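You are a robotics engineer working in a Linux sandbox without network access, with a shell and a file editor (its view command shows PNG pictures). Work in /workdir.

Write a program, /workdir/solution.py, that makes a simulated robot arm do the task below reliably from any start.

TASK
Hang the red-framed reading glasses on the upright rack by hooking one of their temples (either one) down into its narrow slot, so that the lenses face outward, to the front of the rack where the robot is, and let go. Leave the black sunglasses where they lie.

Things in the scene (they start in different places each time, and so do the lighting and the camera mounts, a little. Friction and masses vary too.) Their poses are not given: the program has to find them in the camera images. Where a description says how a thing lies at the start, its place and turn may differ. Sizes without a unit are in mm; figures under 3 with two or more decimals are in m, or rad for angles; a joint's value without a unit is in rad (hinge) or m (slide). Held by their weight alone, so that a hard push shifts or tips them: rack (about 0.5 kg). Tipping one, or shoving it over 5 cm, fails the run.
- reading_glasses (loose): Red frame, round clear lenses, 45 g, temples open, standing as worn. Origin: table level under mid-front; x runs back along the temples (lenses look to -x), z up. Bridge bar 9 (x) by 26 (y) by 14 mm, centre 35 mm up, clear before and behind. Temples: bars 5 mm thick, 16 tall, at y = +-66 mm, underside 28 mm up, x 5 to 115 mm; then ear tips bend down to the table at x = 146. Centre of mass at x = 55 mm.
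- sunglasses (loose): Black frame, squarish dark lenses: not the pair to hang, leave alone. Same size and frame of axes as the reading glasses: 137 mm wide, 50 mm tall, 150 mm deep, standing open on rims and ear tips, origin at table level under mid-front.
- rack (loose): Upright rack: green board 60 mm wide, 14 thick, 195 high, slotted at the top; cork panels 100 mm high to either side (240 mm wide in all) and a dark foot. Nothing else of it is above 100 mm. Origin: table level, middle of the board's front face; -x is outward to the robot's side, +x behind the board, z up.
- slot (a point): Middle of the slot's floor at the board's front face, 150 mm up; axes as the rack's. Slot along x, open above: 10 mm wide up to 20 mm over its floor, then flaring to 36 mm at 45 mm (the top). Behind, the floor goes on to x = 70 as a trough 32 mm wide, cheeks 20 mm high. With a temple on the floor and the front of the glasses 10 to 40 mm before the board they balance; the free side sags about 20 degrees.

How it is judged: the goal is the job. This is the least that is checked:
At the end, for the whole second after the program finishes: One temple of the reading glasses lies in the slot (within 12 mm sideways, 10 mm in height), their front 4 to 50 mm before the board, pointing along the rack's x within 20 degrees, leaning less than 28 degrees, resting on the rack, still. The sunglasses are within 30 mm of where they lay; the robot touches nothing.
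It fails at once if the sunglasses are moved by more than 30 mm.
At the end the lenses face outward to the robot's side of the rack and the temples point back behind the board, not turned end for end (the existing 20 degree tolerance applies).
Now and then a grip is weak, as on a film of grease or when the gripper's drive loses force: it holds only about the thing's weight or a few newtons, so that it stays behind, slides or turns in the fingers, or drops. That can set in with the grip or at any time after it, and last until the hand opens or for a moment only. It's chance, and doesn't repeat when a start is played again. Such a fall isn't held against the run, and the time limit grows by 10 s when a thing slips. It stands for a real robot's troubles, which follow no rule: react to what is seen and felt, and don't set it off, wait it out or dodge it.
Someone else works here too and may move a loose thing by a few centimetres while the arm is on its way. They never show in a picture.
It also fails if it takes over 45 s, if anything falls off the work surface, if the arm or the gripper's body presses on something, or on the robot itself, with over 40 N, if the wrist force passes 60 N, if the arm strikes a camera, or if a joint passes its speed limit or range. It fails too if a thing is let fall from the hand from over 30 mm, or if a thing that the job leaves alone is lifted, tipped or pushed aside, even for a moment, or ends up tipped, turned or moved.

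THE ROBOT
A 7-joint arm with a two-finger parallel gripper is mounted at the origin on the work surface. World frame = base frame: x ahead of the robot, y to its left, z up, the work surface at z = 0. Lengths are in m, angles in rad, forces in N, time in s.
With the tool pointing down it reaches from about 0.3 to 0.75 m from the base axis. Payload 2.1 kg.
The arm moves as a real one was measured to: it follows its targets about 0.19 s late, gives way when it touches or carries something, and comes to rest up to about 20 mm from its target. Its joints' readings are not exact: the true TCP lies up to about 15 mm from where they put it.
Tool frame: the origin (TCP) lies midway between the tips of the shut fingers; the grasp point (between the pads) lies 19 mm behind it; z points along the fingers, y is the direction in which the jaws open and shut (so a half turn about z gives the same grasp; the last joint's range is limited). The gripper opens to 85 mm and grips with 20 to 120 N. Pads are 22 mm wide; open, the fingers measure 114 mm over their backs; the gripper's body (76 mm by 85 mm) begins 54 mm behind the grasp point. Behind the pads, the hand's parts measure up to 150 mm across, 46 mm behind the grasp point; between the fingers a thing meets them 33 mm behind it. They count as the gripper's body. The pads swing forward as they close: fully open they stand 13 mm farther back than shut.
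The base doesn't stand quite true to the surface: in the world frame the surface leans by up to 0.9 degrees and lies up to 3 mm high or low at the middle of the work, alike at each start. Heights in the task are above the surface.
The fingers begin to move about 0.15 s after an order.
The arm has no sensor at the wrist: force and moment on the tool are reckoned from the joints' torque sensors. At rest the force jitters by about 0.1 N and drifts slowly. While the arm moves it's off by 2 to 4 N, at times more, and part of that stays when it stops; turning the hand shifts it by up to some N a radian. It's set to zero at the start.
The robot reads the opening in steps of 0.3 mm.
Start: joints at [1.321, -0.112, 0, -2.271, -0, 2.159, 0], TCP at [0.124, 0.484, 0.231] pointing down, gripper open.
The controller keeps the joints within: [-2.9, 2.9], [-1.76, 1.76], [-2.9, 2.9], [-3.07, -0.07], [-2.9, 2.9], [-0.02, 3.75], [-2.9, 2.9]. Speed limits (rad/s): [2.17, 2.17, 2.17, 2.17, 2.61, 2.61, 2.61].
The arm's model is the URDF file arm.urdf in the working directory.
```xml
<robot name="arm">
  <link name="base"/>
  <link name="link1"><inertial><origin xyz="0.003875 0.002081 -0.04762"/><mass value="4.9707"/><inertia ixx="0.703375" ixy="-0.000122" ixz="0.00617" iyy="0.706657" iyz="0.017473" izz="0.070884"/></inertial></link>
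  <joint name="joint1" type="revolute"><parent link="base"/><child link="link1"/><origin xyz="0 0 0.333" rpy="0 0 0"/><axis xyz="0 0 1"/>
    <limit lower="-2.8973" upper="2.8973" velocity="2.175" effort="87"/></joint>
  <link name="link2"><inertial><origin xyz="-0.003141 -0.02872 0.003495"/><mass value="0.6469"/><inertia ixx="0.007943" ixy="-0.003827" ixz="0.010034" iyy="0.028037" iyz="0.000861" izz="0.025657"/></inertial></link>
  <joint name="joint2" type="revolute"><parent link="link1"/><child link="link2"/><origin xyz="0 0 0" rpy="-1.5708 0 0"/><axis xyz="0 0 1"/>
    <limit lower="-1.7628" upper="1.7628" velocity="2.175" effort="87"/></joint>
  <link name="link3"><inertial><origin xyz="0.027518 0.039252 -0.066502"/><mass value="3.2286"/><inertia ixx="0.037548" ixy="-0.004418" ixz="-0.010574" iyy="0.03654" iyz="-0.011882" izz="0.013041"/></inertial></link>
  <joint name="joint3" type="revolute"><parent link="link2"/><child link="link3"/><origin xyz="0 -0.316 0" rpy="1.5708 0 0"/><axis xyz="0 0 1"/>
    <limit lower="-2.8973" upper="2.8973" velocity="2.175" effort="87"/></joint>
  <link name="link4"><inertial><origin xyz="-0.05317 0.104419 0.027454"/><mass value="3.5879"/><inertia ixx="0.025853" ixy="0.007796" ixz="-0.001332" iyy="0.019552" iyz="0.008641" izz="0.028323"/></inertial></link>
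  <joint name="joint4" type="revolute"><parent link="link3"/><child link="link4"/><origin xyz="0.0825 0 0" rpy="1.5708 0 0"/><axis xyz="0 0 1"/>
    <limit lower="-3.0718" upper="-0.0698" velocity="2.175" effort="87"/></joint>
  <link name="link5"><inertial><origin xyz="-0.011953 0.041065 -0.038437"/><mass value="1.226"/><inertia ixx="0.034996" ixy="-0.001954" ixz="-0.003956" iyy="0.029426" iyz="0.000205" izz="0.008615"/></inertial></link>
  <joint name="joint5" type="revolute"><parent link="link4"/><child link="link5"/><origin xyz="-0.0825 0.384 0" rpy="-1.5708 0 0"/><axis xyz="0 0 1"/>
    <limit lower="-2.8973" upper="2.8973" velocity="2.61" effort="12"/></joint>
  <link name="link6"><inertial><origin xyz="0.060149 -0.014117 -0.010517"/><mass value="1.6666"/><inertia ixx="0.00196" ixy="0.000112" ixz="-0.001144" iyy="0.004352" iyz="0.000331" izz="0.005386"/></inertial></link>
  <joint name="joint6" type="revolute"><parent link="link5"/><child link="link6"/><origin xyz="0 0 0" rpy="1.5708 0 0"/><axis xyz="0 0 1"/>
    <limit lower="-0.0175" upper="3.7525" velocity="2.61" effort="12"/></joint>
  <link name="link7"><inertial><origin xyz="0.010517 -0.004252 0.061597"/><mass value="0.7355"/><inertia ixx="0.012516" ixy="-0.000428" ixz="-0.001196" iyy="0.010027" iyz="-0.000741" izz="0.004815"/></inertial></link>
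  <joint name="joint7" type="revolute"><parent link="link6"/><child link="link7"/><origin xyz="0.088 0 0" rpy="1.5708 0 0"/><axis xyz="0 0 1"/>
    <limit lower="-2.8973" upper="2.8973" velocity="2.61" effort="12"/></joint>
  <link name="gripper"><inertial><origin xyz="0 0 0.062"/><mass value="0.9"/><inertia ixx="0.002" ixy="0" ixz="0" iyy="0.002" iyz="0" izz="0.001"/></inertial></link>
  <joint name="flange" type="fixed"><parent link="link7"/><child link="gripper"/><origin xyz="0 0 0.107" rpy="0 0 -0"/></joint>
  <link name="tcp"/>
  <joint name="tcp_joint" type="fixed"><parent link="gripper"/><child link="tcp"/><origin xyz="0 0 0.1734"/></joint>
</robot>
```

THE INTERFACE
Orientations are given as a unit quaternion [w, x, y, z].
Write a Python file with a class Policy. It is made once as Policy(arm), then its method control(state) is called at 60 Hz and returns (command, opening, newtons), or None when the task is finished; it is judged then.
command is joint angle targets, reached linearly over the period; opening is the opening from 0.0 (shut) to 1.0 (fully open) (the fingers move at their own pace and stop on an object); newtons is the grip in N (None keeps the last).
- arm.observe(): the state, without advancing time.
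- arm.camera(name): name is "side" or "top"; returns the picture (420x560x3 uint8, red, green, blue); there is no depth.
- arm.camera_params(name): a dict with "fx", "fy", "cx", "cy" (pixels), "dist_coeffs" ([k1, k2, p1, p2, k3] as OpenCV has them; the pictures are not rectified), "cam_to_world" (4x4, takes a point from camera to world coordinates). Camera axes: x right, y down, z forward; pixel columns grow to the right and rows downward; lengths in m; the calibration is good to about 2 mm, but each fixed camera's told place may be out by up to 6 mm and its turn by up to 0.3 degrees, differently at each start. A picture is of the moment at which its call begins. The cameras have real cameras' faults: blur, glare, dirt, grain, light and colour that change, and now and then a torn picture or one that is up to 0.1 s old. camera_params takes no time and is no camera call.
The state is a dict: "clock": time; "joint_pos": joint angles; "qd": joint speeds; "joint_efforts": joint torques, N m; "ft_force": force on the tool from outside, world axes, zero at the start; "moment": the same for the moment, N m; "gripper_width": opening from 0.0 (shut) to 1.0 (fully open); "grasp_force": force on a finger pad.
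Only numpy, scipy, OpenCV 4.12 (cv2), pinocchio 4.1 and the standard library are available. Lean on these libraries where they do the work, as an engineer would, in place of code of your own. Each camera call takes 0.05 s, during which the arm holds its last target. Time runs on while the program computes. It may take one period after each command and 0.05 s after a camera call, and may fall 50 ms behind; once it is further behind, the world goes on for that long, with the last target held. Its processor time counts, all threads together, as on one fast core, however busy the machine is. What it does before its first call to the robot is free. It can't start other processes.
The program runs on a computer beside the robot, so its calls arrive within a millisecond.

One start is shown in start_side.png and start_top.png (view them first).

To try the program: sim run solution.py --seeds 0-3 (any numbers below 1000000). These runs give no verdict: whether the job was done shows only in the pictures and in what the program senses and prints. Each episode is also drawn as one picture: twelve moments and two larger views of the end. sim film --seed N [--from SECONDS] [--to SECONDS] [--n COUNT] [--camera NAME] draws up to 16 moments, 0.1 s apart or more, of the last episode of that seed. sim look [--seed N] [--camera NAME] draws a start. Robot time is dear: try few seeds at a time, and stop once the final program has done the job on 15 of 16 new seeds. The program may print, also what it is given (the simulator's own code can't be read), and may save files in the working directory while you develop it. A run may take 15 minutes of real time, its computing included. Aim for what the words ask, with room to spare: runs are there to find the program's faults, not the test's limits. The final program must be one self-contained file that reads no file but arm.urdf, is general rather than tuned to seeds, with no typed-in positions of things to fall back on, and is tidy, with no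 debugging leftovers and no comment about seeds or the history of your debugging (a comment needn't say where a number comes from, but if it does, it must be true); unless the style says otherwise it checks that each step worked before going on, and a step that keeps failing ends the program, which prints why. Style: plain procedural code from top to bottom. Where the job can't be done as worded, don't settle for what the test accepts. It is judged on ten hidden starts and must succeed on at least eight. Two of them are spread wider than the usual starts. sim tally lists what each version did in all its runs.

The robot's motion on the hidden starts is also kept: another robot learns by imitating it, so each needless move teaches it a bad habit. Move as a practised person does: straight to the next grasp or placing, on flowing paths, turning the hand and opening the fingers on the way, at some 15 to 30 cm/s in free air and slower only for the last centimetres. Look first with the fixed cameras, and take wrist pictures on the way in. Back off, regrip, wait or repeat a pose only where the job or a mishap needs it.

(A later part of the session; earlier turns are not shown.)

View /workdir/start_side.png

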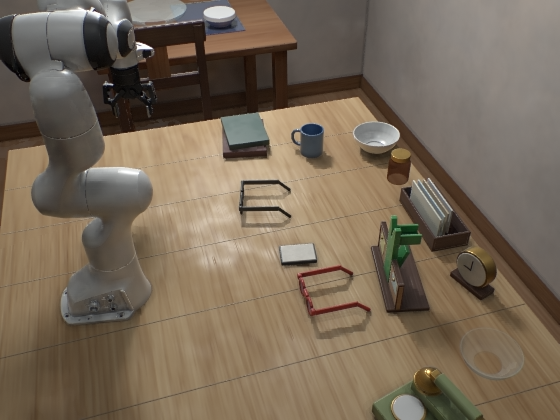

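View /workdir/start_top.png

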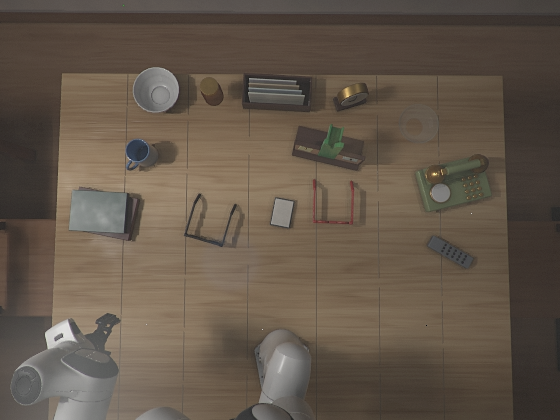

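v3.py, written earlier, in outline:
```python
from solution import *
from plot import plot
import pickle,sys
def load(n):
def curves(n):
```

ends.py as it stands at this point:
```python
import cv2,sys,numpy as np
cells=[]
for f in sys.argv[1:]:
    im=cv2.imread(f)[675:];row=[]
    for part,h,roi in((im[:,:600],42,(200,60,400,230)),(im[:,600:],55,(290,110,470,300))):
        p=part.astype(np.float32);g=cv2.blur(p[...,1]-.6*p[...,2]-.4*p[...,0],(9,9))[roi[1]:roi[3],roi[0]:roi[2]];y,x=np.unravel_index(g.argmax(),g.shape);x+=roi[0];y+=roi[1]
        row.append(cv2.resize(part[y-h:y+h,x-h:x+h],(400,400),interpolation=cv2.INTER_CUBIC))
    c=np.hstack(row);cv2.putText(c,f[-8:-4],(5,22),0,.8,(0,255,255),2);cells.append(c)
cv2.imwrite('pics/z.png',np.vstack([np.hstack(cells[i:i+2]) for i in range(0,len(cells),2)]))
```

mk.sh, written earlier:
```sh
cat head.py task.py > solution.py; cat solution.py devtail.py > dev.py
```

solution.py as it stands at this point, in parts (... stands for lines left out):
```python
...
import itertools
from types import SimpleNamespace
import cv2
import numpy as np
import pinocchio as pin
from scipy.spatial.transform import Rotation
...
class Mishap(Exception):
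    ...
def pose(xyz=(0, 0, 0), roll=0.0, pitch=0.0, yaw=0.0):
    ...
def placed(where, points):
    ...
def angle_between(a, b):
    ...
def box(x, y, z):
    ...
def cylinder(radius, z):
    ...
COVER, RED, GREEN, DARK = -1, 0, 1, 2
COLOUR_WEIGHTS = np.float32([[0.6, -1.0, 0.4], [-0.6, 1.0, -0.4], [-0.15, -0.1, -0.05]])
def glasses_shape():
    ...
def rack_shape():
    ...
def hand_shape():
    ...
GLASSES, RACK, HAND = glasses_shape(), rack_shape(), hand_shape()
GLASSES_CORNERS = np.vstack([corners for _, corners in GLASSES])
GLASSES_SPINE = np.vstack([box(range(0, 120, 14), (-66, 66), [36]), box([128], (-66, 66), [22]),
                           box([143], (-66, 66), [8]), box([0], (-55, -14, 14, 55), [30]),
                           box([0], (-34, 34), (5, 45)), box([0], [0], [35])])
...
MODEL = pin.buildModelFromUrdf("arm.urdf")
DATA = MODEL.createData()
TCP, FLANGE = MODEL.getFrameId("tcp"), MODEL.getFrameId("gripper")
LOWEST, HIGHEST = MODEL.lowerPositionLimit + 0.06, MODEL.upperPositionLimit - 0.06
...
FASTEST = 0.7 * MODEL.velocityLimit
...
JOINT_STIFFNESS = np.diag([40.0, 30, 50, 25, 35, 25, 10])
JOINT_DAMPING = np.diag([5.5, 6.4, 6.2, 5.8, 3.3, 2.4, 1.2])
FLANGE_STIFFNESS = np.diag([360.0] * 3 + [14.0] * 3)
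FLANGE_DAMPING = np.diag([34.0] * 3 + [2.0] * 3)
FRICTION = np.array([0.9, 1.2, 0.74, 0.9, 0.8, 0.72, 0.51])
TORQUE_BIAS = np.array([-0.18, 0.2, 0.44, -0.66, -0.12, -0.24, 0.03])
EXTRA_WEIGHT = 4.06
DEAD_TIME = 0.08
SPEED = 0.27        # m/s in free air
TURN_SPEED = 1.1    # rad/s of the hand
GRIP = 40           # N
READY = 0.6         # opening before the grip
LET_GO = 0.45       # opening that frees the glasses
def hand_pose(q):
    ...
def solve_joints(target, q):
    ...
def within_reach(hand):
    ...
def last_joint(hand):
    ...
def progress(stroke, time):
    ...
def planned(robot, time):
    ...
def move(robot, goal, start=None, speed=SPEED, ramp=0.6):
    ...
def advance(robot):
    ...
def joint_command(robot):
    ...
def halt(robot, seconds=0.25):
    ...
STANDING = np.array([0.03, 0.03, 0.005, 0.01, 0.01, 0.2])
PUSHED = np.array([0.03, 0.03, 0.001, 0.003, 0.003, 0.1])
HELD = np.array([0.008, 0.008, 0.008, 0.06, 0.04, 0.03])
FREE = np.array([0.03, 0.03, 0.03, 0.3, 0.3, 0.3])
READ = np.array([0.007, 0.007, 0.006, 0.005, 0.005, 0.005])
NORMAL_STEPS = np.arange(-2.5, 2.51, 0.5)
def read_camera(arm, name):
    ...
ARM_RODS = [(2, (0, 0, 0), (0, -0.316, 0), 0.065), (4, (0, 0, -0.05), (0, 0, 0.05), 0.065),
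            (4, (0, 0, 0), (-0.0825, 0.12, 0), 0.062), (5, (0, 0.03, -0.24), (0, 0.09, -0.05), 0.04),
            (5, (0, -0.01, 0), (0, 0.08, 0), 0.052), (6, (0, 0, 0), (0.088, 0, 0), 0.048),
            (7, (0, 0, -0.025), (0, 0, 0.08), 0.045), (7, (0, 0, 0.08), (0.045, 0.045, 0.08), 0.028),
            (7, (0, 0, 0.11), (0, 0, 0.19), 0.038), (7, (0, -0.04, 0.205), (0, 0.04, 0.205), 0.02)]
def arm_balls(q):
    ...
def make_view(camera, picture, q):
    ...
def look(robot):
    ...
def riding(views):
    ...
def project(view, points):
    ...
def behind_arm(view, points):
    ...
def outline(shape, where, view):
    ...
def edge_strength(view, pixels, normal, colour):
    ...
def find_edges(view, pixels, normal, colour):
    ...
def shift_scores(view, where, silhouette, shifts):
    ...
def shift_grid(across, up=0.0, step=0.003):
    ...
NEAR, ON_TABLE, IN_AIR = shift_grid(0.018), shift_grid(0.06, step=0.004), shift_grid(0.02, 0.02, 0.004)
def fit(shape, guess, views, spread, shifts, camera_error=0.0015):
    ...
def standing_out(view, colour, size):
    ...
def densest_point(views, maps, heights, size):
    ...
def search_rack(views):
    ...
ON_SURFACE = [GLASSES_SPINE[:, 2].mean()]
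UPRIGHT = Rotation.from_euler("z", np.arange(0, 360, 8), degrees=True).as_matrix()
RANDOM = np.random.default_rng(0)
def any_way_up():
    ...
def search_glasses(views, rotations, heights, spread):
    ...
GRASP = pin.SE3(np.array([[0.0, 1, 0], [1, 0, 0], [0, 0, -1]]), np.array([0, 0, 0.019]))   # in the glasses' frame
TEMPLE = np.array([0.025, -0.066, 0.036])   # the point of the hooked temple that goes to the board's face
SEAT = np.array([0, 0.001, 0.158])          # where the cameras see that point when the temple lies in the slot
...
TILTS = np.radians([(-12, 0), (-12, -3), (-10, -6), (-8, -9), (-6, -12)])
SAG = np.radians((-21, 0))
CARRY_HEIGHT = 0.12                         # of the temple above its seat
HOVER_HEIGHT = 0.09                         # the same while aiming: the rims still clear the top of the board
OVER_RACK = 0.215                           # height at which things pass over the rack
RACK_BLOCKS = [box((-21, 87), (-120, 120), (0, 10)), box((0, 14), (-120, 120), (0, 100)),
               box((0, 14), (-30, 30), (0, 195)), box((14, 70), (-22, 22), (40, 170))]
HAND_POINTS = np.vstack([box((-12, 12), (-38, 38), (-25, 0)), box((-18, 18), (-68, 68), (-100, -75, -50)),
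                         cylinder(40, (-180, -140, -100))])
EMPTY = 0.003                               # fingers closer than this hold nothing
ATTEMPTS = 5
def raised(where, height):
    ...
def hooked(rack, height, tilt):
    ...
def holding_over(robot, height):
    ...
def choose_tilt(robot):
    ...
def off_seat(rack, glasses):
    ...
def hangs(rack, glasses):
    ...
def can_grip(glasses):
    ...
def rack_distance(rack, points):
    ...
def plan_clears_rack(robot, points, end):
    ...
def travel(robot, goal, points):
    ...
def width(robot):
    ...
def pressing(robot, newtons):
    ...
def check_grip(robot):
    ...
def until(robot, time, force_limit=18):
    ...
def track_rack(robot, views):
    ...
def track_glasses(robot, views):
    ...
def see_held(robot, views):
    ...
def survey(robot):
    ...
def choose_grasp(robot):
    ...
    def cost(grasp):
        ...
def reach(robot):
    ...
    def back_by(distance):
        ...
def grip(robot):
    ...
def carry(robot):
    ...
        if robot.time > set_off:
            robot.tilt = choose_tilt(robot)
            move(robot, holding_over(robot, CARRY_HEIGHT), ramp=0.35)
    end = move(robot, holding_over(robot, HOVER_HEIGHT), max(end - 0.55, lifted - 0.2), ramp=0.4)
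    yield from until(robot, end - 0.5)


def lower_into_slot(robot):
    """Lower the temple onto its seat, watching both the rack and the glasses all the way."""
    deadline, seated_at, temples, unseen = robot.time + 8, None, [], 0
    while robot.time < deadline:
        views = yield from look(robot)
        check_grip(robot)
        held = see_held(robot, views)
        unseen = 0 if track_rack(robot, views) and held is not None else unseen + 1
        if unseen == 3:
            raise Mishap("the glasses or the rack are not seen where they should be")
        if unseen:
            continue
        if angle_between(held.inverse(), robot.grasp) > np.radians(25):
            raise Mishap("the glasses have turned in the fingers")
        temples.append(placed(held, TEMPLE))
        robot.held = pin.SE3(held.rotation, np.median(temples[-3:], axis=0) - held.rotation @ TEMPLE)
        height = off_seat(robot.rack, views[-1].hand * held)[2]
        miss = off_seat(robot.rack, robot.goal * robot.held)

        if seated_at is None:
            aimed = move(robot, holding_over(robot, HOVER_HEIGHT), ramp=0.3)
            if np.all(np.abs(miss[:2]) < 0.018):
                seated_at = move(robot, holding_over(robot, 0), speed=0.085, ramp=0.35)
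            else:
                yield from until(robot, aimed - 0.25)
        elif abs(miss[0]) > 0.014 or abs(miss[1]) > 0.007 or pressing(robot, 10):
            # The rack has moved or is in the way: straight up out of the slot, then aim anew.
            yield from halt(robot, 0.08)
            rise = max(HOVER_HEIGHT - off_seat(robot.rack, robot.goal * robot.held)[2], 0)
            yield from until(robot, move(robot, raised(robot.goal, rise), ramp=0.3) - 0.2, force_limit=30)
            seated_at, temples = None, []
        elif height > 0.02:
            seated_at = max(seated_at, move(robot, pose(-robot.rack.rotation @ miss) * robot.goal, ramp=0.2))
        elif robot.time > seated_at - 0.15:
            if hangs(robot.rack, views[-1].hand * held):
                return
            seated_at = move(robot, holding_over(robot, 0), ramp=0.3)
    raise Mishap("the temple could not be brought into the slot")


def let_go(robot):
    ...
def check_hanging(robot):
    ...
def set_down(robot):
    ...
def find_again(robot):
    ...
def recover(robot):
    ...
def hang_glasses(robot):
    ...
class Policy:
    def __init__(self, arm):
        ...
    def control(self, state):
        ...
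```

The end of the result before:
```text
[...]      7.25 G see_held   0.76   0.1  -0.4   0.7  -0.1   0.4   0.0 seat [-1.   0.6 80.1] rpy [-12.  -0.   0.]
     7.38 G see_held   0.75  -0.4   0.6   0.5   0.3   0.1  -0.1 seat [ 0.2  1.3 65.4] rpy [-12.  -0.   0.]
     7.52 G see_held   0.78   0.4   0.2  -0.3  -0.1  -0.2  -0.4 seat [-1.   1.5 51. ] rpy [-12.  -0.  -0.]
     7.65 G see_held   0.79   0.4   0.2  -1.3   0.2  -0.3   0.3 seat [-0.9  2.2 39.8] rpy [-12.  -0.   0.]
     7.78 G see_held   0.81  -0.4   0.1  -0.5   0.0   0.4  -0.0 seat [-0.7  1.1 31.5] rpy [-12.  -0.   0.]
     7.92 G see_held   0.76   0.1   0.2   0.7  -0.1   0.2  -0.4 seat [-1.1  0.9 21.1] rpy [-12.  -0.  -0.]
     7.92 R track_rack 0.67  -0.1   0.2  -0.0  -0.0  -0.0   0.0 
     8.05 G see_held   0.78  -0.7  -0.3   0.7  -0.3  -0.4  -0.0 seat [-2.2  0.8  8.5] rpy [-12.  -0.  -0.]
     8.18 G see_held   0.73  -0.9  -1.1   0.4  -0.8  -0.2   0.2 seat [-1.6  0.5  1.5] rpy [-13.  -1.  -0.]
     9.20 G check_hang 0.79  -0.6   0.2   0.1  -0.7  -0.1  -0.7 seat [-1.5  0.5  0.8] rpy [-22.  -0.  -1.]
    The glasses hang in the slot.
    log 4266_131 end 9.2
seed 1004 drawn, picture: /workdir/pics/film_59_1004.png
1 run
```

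```bash
cd /workdir; python3 - <<'E'
from v3 import *
cv2.imwrite('pics/z.png',np.vstack(curves('4266_131')+curves('4343_396')))
T=load('4266_131')['ticks']
for st,p,o in T:
    if 5.6<st['clock']<6.5: print('%.2f'%st['clock'],np.round(hand_pose(st['joint_pos']).translation*1e3,1),np.round(p[2,3]*1e3,1),np.round(st['ft_force'],1))
E
```

View /workdir/pics/z.png

```text
5.67 [697.9 149.2 231.3] 230.8 [ 1.9 -0.8 -1.4]
5.73 [699.1 148.8 225.9] 225.5 [ 1.5 -0.3 -0.5]
5.80 [699.3 148.1 220.1] 220.0 [ 2.9  0.6 -0.5]
5.87 [699.3 146.8 214.1] 215.6 [3.4 1.  2.2]
5.88 [699.1 146.4 212.6] 214.8 [2.4 1.3 1.3]
5.90 [699.  146.  211.1] 214.2 [2.7 1.6 1.6]
5.92 [699.  145.5 209.6] 213.9 [1.9 0.9 0.1]
5.93 [698.9 145.1 208.2] 213.9 [2.4 1.5 3. ]
5.95 [699.  144.8 207. ] 207.4 [1.7 3.6 7.3]
5.97 [699.2 144.6 206.5] 207.4 [1.8 4.  8. ]
5.98 [699.5 144.5 206.4] 207.4 [0.9 3.6 8. ]
6.00 [699.4 144.4 206.7] 207.4 [0.8 2.7 6. ]
6.02 [699.3 144.4 207.3] 207.4 [0.1 1.  3.5]
6.03 [699.3 144.4 207.8] 207.4 [0.7 1.5 1.3]
6.05 [699.4 144.4 208.3] 207.4 [0.5 0.6 0.6]
6.07 [699.4 144.3 208.7] 207.4 [1.4 0.4 1.4]
6.08 [699.3 144.2 209.1] 207.5 [ 1.  -0.5  1.1]
6.10 [699.1 144.1 209.4] 207.7 [ 1.1 -0.3  0.8]
6.12 [698.9 144.  209.7] 207.9 [ 0.8 -0.   0.7]
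6.13 [698.7 143.9 210. ] 208.2 [ 1.3 -0.4 -0. ]
6.15 [698.5 143.9 210.2] 208.5 [ 1.  -1.1  0.2]
6.17 [698.3 143.9 210.5] 208.9 [ 0.9 -1.1 -0.2]
6.18 [698.1 143.9 210.8] 209.4 [ 0.5 -1.2  0.3]
6.20 [697.9 143.9 211.1] 209.9 [ 0.6 -0.7 -0.1]
6.22 [697.8 143.9 211.5] 210.6 [ 1.  -0.3  0.1]
6.23 [697.8 143.9 212. ] 211.2 [ 0.9  0.2 -0.1]
6.25 [697.8 143.8 212.5] 212.0 [ 0.9  0.2 -0.5]
6.27 [697.9 143.8 213. ] 212.8 [ 1.6  0.3 -1. ]
6.28 [697.9 143.8 213.6] 213.6 [ 1.2  0.1 -0.9]
6.30 [698.  143.8 214.2] 214.4 [ 1.3 -0.2 -1. ]
6.32 [698.1 143.8 214.8] 215.3 [ 1.3 -0.  -1.1]
6.33 [698.2 143.7 215.5] 216.2 [ 1.5  0.1 -1.5]
6.35 [698.3 143.7 216.2] 217.0 [ 1.4  0.4 -1.4]
6.42 [698.5 143.6 218.8] 220.0 [ 2.   0.6 -1.3]
6.48 [698.6 143.5 221.2] 221.9 [ 2.7  0.  -1.3]
```

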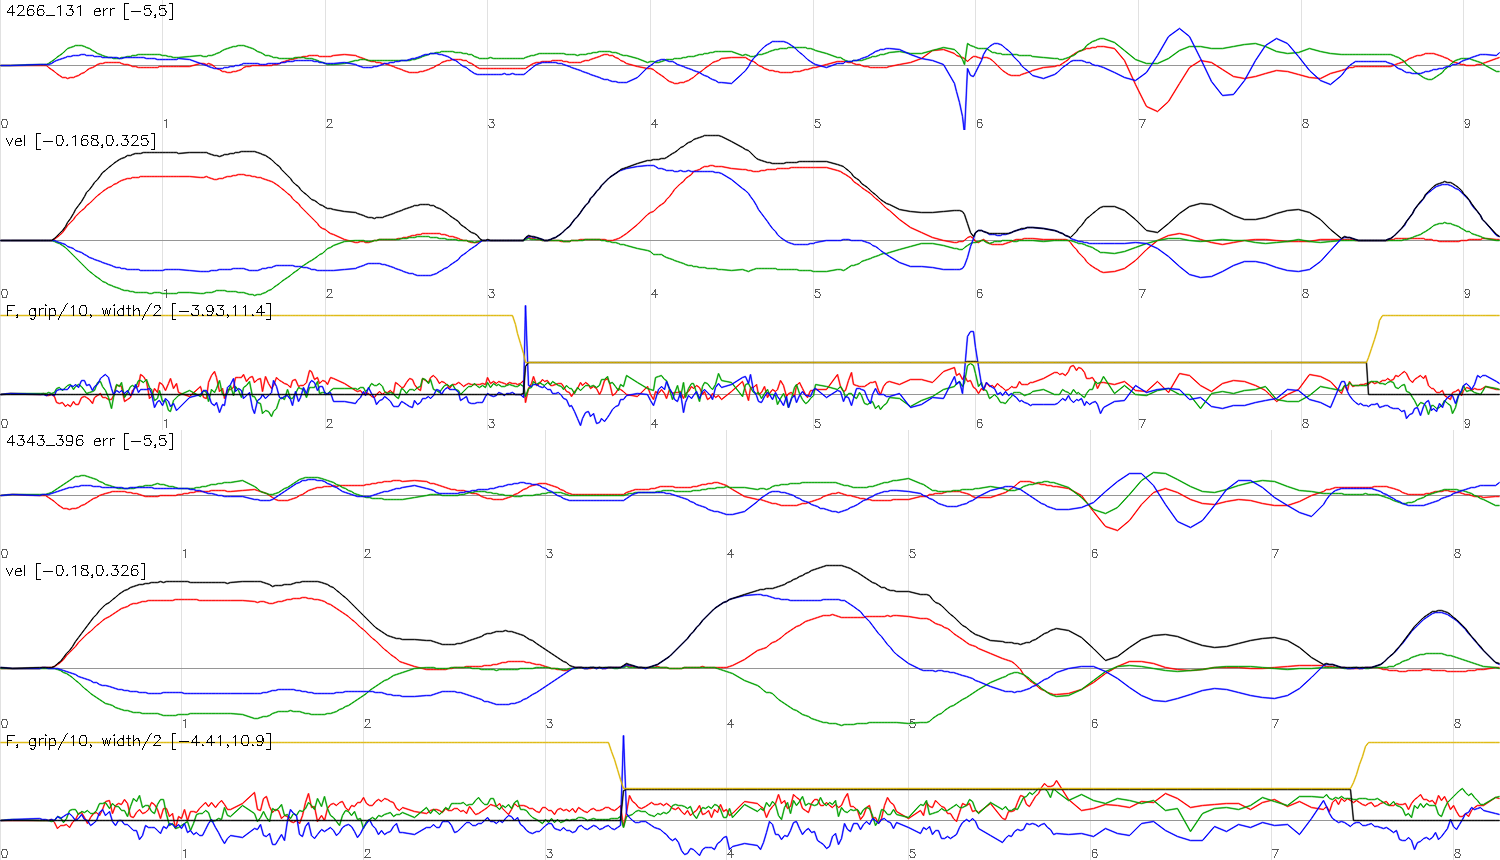

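```bash
cd /workdir; python3 - <<'E'
def rep(s,a,b):
    assert a in s,a
    return s.replace(a,b)
s=open('task.py').read()
a=s.index("            # The rack has moved or is in the way");b=s.index("            seated_at, temples = None, []")
s=s[:a]+"            yield from back_off(robot)\n"+s[b:]
s=rep(s,"def lower_into_slot",'''def back_off(robot):
    """The rack has moved or is in the way: stop and go straight up to where it is safe to aim anew."""
    yield from halt(robot, 0.08)
    rise = max(HOVER_HEIGHT - off_seat(robot.rack, robot.goal * robot.held)[2], 0)
    yield from until(robot, move(robot, raised(robot.goal, rise), ramp=0.3) - 0.2, force_limit=30)


def lower_into_slot''')
s=rep(s,'''        if unseen:
            continue
''','''        if unseen:
            if seated_at is not None and off_seat(robot.rack, views[-1].hand * robot.held)[2] > 0.045:
                yield from back_off(robot)
                seated_at = None
            continue
''')
open('task.py','w').write(s)
E
sh mk.sh; awk 'length>120' solution.py; sed -n '/^def back_off/,/^def let_go/p' solution.py; sim run solution.py --seeds 2000-2007 | cut -c1-200 | grep -v drawn; python3 ends.py pics/film_*_200?.png
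```

View /workdir/pics/z.png

```text
def back_off(robot):
    """The rack has moved or is in the way: stop and go straight up to where it is safe to aim anew."""
    yield from halt(robot, 0.08)
    rise = max(HOVER_HEIGHT - off_seat(robot.rack, robot.goal * robot.held)[2], 0)
    yield from until(robot, move(robot, raised(robot.goal, rise), ramp=0.3) - 0.2, force_limit=30)


def lower_into_slot(robot):
    """Lower the temple onto its seat, watching both the rack and the glasses all the way."""
    deadline, seated_at, temples, unseen = robot.time + 8, None, [], 0
    while robot.time < deadline:
        views = yield from look(robot)
        check_grip(robot)
        held = see_held(robot, views)
        unseen = 0 if track_rack(robot, views) and held is not None else unseen + 1
        if unseen == 3:
            raise Mishap("the glasses or the rack are not seen where they should be")
        if unseen:
            if seated_at is not None and off_seat(robot.rack, views[-1].hand * robot.held)[2] > 0.045:
                yield from back_off(robot)
                seated_at = None
            continue
        if angle_between(held.inverse(), robot.grasp) > np.radians(25):
            raise Mishap("the glasses have turned in the fingers")
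        temples.append(placed(held, TEMPLE))
        robot.held = pin.SE3(held.rotation, np.median(temples[-3:], axis=0) - held.rotation @ TEMPLE)
        height = off_seat(robot.rack, views[-1].hand * held)[2]
        miss = off_seat(robot.rack, robot.goal * robot.held)

        if seated_at is None:
            aimed = move(robot, holding_over(robot, HOVER_HEIGHT), ramp=0.3)
            if np.all(np.abs(miss[:2]) < 0.018):
                seated_at = move(robot, holding_over(robot, 0), speed=0.085, ramp=0.35)
            else:
                yield from until(robot, aimed - 0.25)
        elif abs(miss[0]) > 0.014 or abs(miss[1]) > 0.007 or pressing(robot, 10):
            yield from back_off(robot)
            seated_at, temples = None, []
        elif height > 0.02:
            seated_at = max(seated_at, move(robot, pose(-robot.rack.rotation @ miss) * robot.goal, ramp=0.2))
        elif robot.time > seated_at - 0.15:
            if hangs(robot.rack, views[-1].hand * held):
                return
            seated_at = move(robot, holding_over(robot, 0), ramp=0.3)
    raise Mishap("the temple could not be brought into the slot")


def let_go(robot):
seed 2000: ran (14.47 s, 0.42 s of it while the program computed)
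  peaks (forces smoothed over 0.04 s; joint_speed as a share of its limit): {'wrist_N': 2.99, 'joint_speed': 0.36}; upsets: ['rack was moved 18 mm at 9.9 s']
  printed:
    At 5.5 s the glasses slipped out of the fingers.
    The glasses hang in the slot.
seed 2001: ran (11.53 s, 0.18 s of it while the program computed)
  peaks (forces smoothed over 0.04 s; joint_speed as a share of its limit): {'wrist_N': 2.6, 'joint_speed': 0.41}
  printed:
    The glasses hang in the slot.
seed 2002: ran (11.62 s, 0.15 s of it while the program computed)
  peaks (forces smoothed over 0.04 s; joint_speed as a share of its limit): {'wrist_N': 2.35, 'joint_speed': 0.34}
  printed:
    The glasses hang in the slot.
seed 2003: ran (11.46 s, 0.17 s of it while the program computed)
  peaks (forces smoothed over 0.04 s; joint_speed as a share of its limit): {'wrist_N': 2.73, 'joint_speed': 0.43}
  printed:
    The glasses hang in the slot.
seed 2004: ran (11.65 s, 0.05 s of it while the program computed)
  peaks (forces smoothed over 0.04 s; joint_speed as a share of its limit): {'wrist_N': 2.6, 'joint_speed': 0.34}; upsets: ['rack was moved 35 mm at 2.5 s']
  printed:
    The glasses hang in the slot.
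seed 2005: ran (10.54 s, 0.11 s of it while the program computed)
  peaks (forces smoothed over 0.04 s; joint_speed as a share of its limit): {'wrist_N': 5.53, 'joint_speed': 0.42}; upsets: ['rack was moved 27 mm at 5.7 s']
  printed:
    The glasses hang in the slot.
seed 2006: ran (9.3 s, 0.12 s of it while the program computed)
  peaks (forces smoothed over 0.04 s; joint_speed as a share of its limit): {'wrist_N': 2.89, 'joint_speed': 0.26}; upsets: ['rack was moved 24 mm at 5.4 s']
  printed:
    The glasses hang in the slot.
seed 2007: ran (11.09 s, 0.09 s of it while the program computed)
  peaks (forces smoothed over 0.04 s; joint_speed as a share of its limit): {'wrist_N': 2.15, 'joint_speed': 0.34}; upsets: ['rack was moved 34 mm at 2.8 s']
  printed:
    The glasses hang in the slot.
8 run
```

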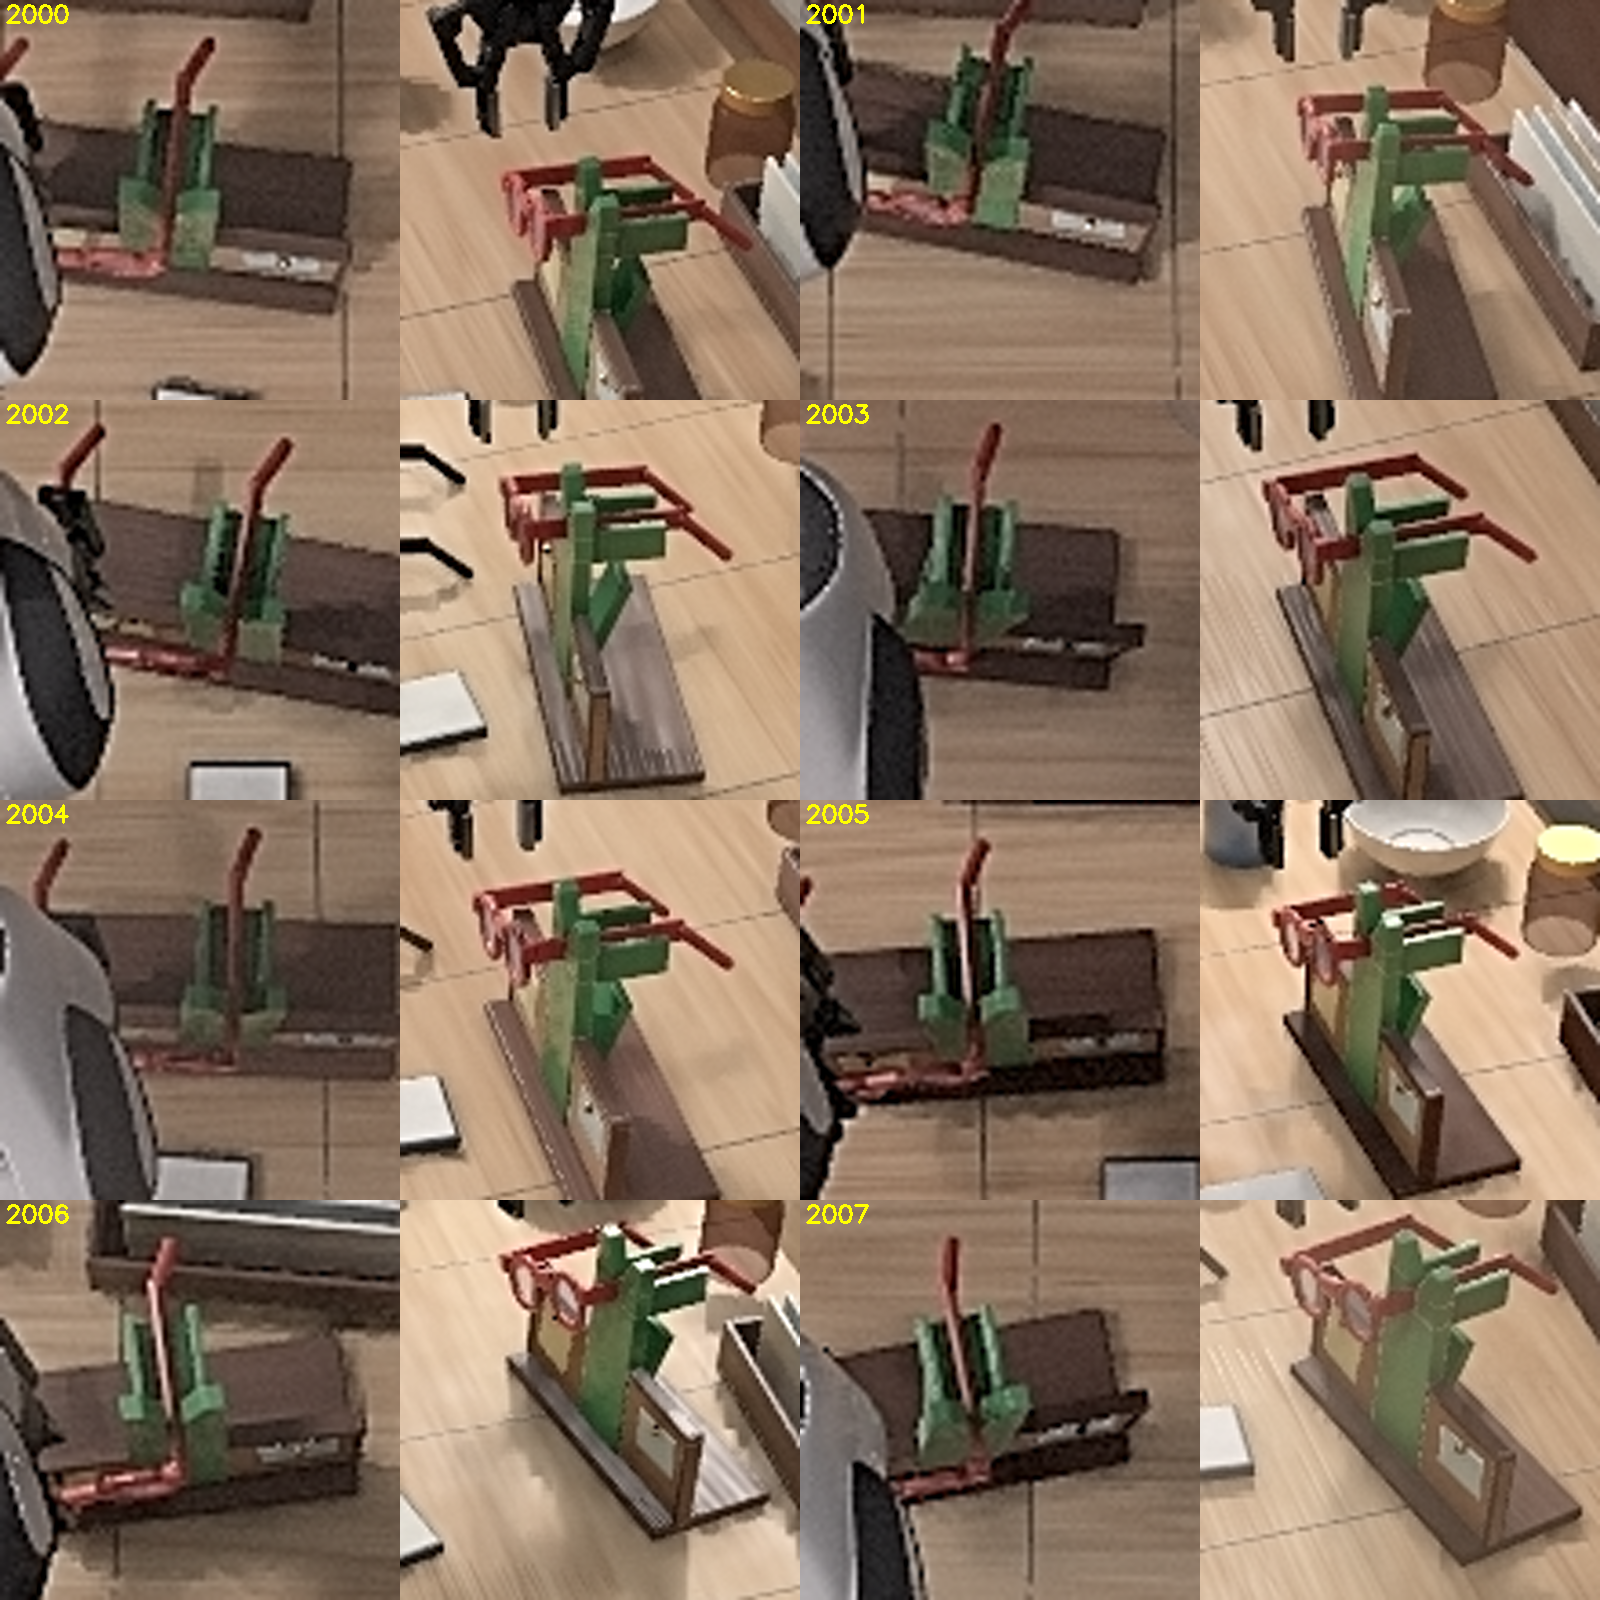

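```bash
cd /workdir; sim run solution.py --seeds 2008-2015 | cut -c1-200 | grep -v drawn; python3 ends.py pics/film_*_200[89].png pics/film_*_201?.png; sim tally
```

View /workdir/pics/z.png

```text
seed 2008: ran (11.11 s, 0.09 s of it while the program computed)
  peaks (forces smoothed over 0.04 s; joint_speed as a share of its limit): {'wrist_N': 2.33, 'joint_speed': 0.35}
  printed:
    The glasses hang in the slot.
seed 2009: ran (10.15 s, 0.25 s of it while the program computed)
  peaks (forces smoothed over 0.04 s; joint_speed as a share of its limit): {'wrist_N': 1.7, 'joint_speed': 0.25}; upsets: ['rack was moved 31 mm at 5.8 s']
  printed:
    The glasses hang in the slot.
seed 2010: ran (12.49 s, 0.36 s of it while the program computed)
  peaks (forces smoothed over 0.04 s; joint_speed as a share of its limit): {'wrist_N': 3.02, 'joint_speed': 0.3}
  printed:
    At 3.9 s the glasses slipped out of the fingers.
    The glasses hang in the slot.
seed 2011: ran (12.96 s, 0.51 s of it while the program computed)
  peaks (forces smoothed over 0.04 s; joint_speed as a share of its limit): {'wrist_N': 2.24, 'joint_speed': 0.35}; upsets: ['rack was moved 30 mm at 8.2 s']
  printed:
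    The glasses hang in the slot.
seed 2012: ran (9.26 s, 0.39 s of it while the program computed)
  peaks (forces smoothed over 0.04 s; joint_speed as a share of its limit): {'wrist_N': 2.79, 'joint_speed': 0.33}
  printed:
    The glasses hang in the slot.
seed 2013: ran (12.47 s, 0.41 s of it while the program computed)
  peaks (forces smoothed over 0.04 s; joint_speed as a share of its limit): {'wrist_N': 2.54, 'joint_speed': 0.36}; upsets: ['rack was moved 24 mm at 8.1 s']
  printed:
    The glasses hang in the slot.
seed 2014: ran (10.74 s, 0.23 s of it while the program computed)
  peaks (forces smoothed over 0.04 s; joint_speed as a share of its limit): {'wrist_N': 2.2, 'joint_speed': 0.26}; upsets: ['rack was moved 28 mm at 5.9 s']
  printed:
    The glasses hang in the slot.
seed 2015: ran (12.37 s, 0.11 s of it while the program computed)
  peaks (forces smoothed over 0.04 s; joint_speed as a share of its limit): {'wrist_N': 2.22, 'joint_speed': 0.36}; upsets: ['rack was moved 31 mm at 8.2 s']
  printed:
    The glasses hang in the slot.
8 run
versions 1-3: 19 runs
version 4, dev.py: 4 runs, on seeds 3-6; peak wrist force 3 N, highest fall 2 mm, largest shift of a thing to be left alone 0 mm
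version 5, dev.py: 8 runs, on seeds 7-14; peak wrist force 3 N, highest fall 2 mm, largest shift of a thing to be left alone 0 mm
version 6, dev.py: 4 runs, on seeds 15-18; peak wrist force 3 N, highest fall 3 mm, largest shift of a thing to be left alone 0 mm
version 7, drop.py: 1 runs, on seeds 20; peak wrist force 3 N, highest fall 3 mm, largest shift of a thing to be left alone 0 mm
version 8, drop.py: 1 runs, on seeds 21; peak wrist force 2 N, highest fall 112 mm, largest shift of a thing to be left alone 0 mm
version 9, drop.py: 1 runs, on seeds 22; peak wrist force 3 N, highest fall 1 mm, largest shift of a thing to be left alone 0 mm
version 10, drop.py: 1 runs, on seeds 23; peak wrist force 3 N, highest fall 147 mm, largest shift of a thing to be left alone 0 mm
version 11, drop.py: 1 runs, on seeds 24; peak wrist force 2 N, highest fall 44 mm, largest shift of a thing to be left alone 0 mm
version 12, drop.py: 1 runs, on seeds 25; peak wrist force 3 N, highest fall 2 mm, largest shift of a thing to be left alone 0 mm
version 13, solution.py: 16 runs, on seeds 1000-1015; peak wrist force 11 N, highest fall 2 mm, largest shift of a thing to be left alone 0 mm
version 14, dev.py: 2 runs, on seeds 1004,1009; peak wrist force 7 N, highest fall 2 mm, largest shift of a thing to be left alone 0 mm
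version 15, solution.py as it stands: 16 runs, on seeds 2000-2015; peak wrist force 6 N, highest fall 3 mm, largest shift of a thing to be left alone 0 mm
```

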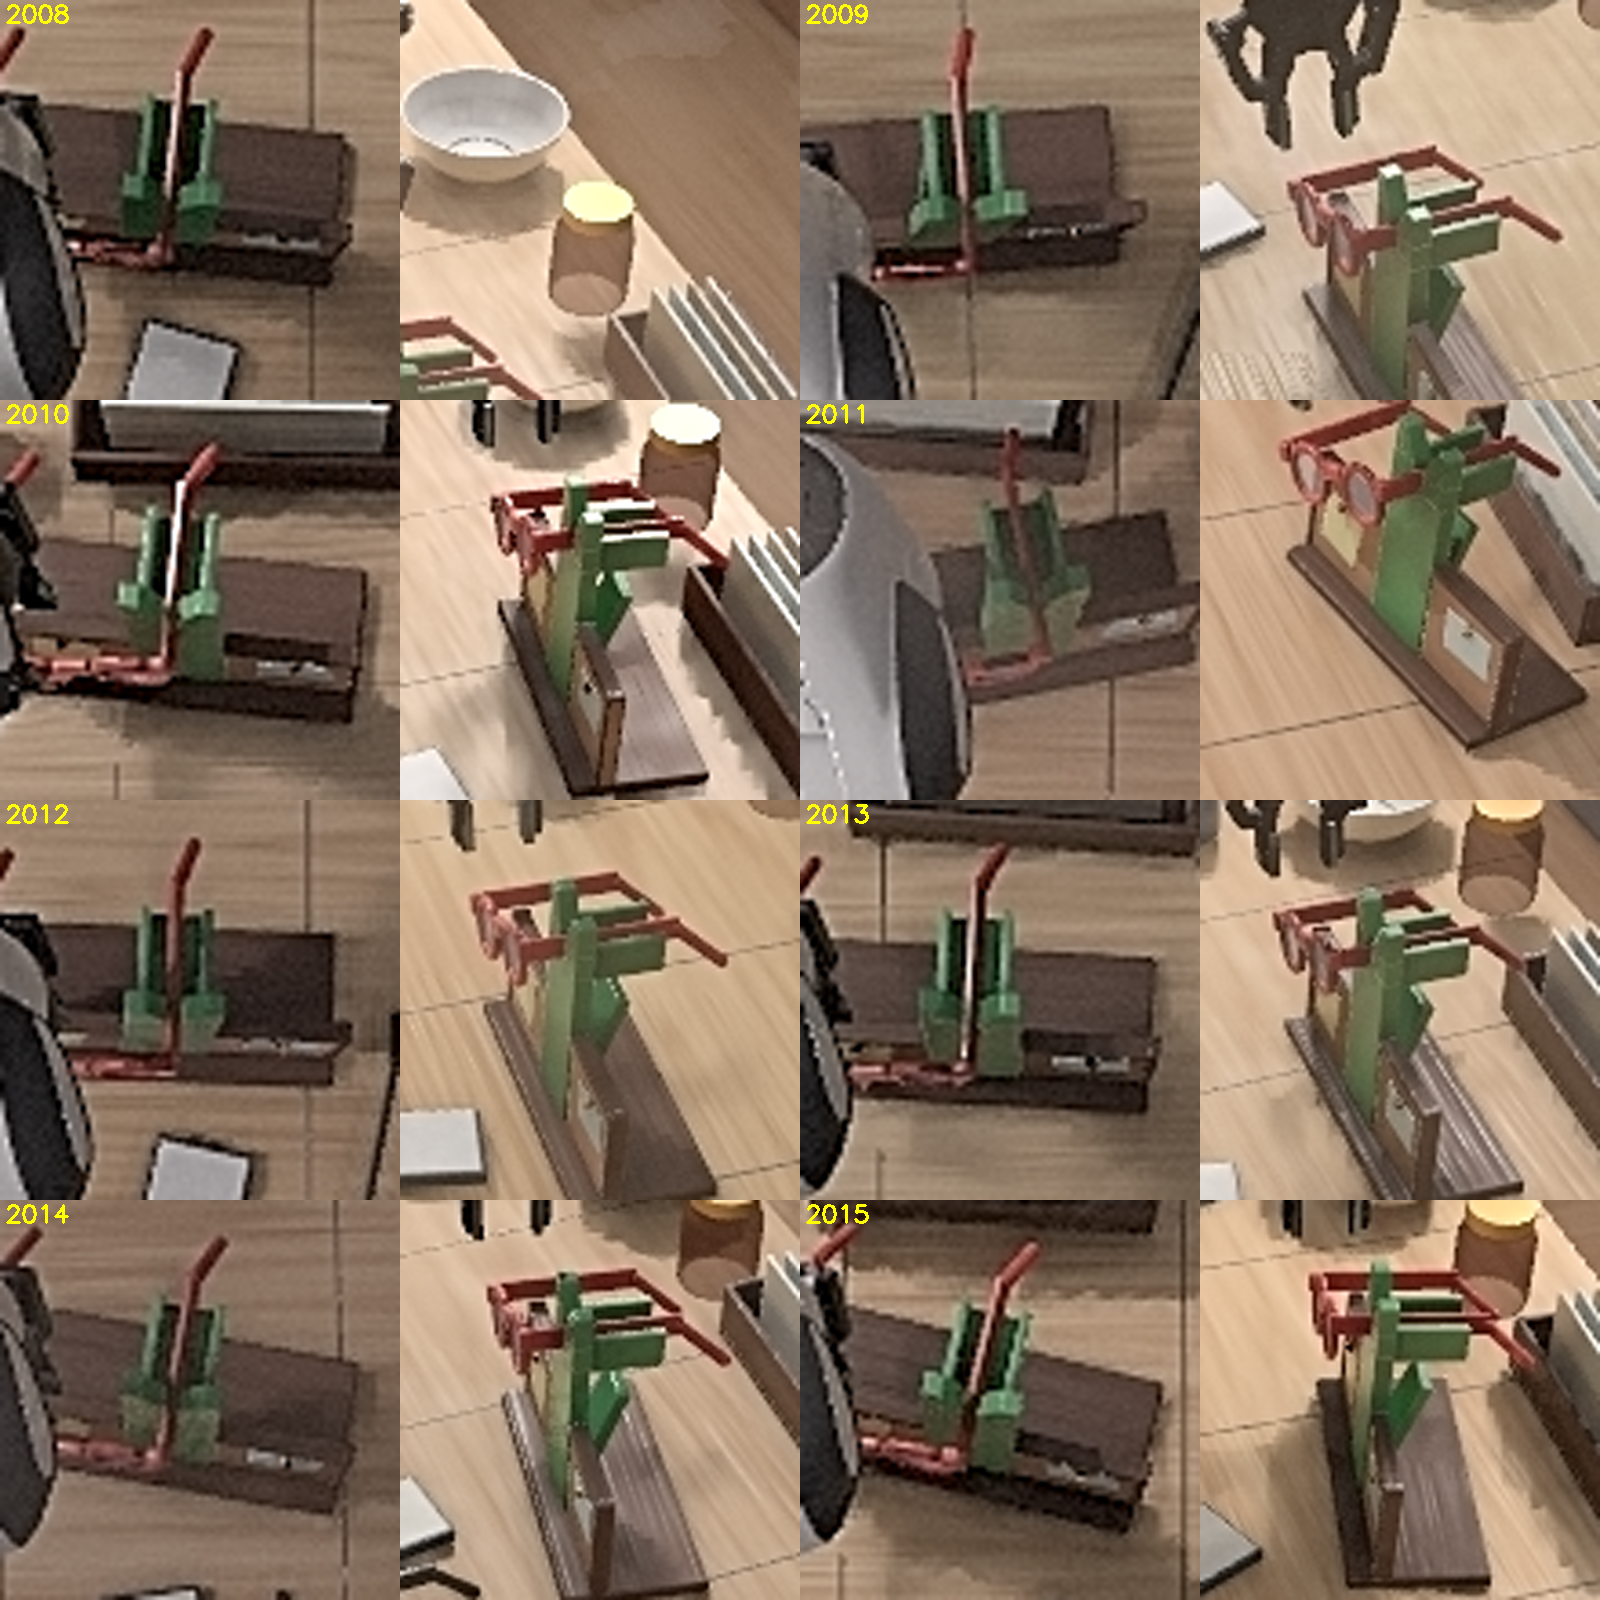

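```bash
cd /workdir; cp pics/film_*_2008.png pics/z2.png; mkdir -p dev; for f in *.py mk.sh fits.pkl data; do [ $f != solution.py ] && mv $f dev/; done; rm -rf __pycache__; ls; grep -n -i "seed\|debug\|open(" solution.py; wc -l solution.py; sim tally | tail -1
```

View /workdir/pics/z2.png

```text
arm.urdf
dev
pics
solution.py
start_side.png
start_top.png
900 solution.py
version 15, solution.py as it stands: 16 runs, on seeds 2000-2015; peak wrist force 6 N, highest fall 3 mm, largest shift of a thing to be left alone 0 mm
```

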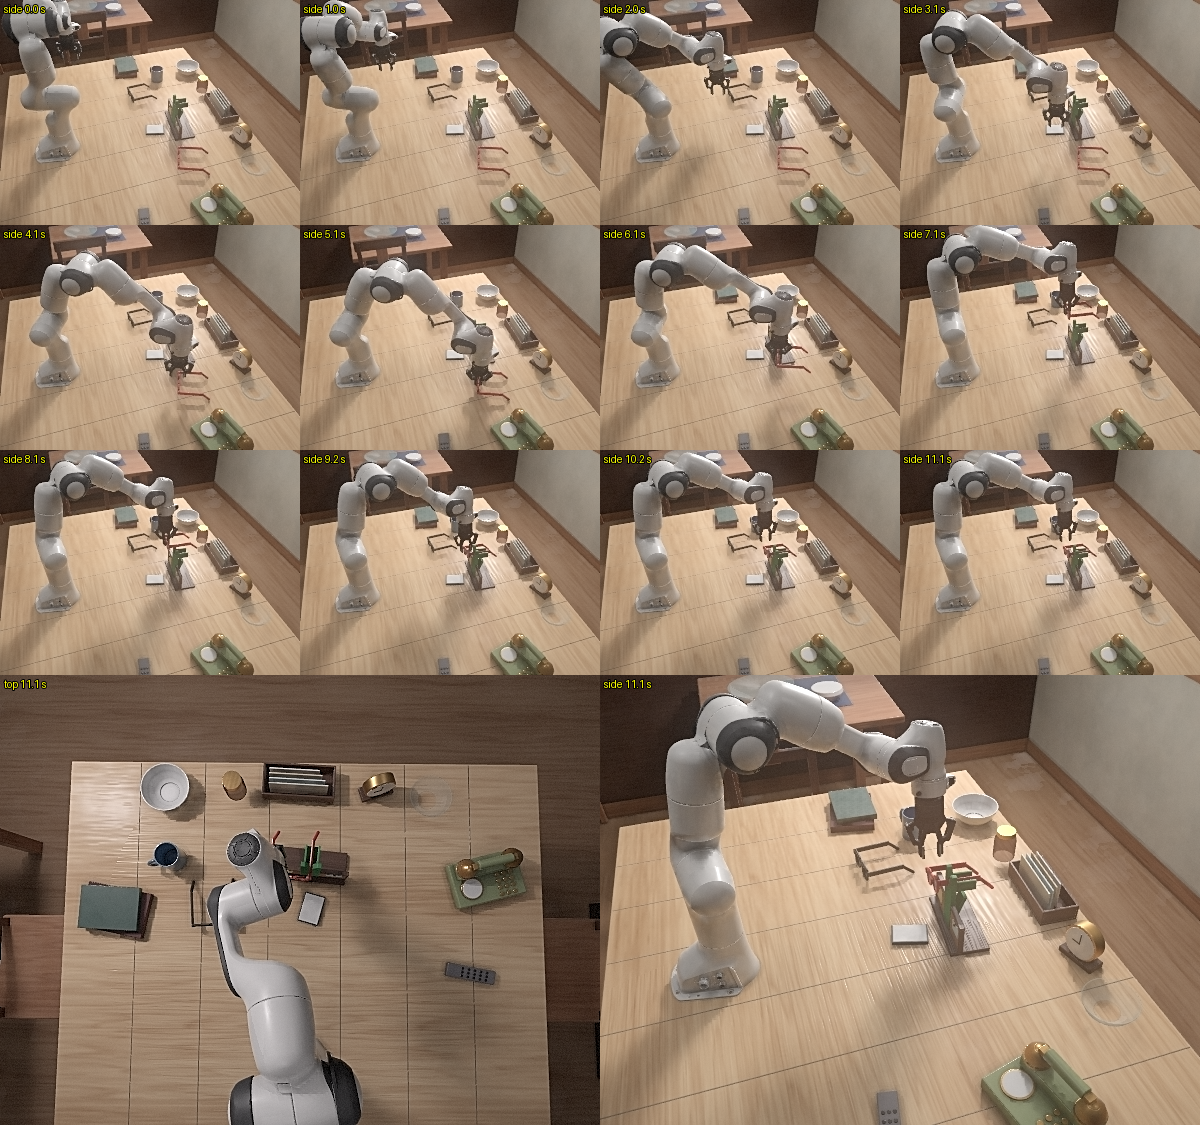

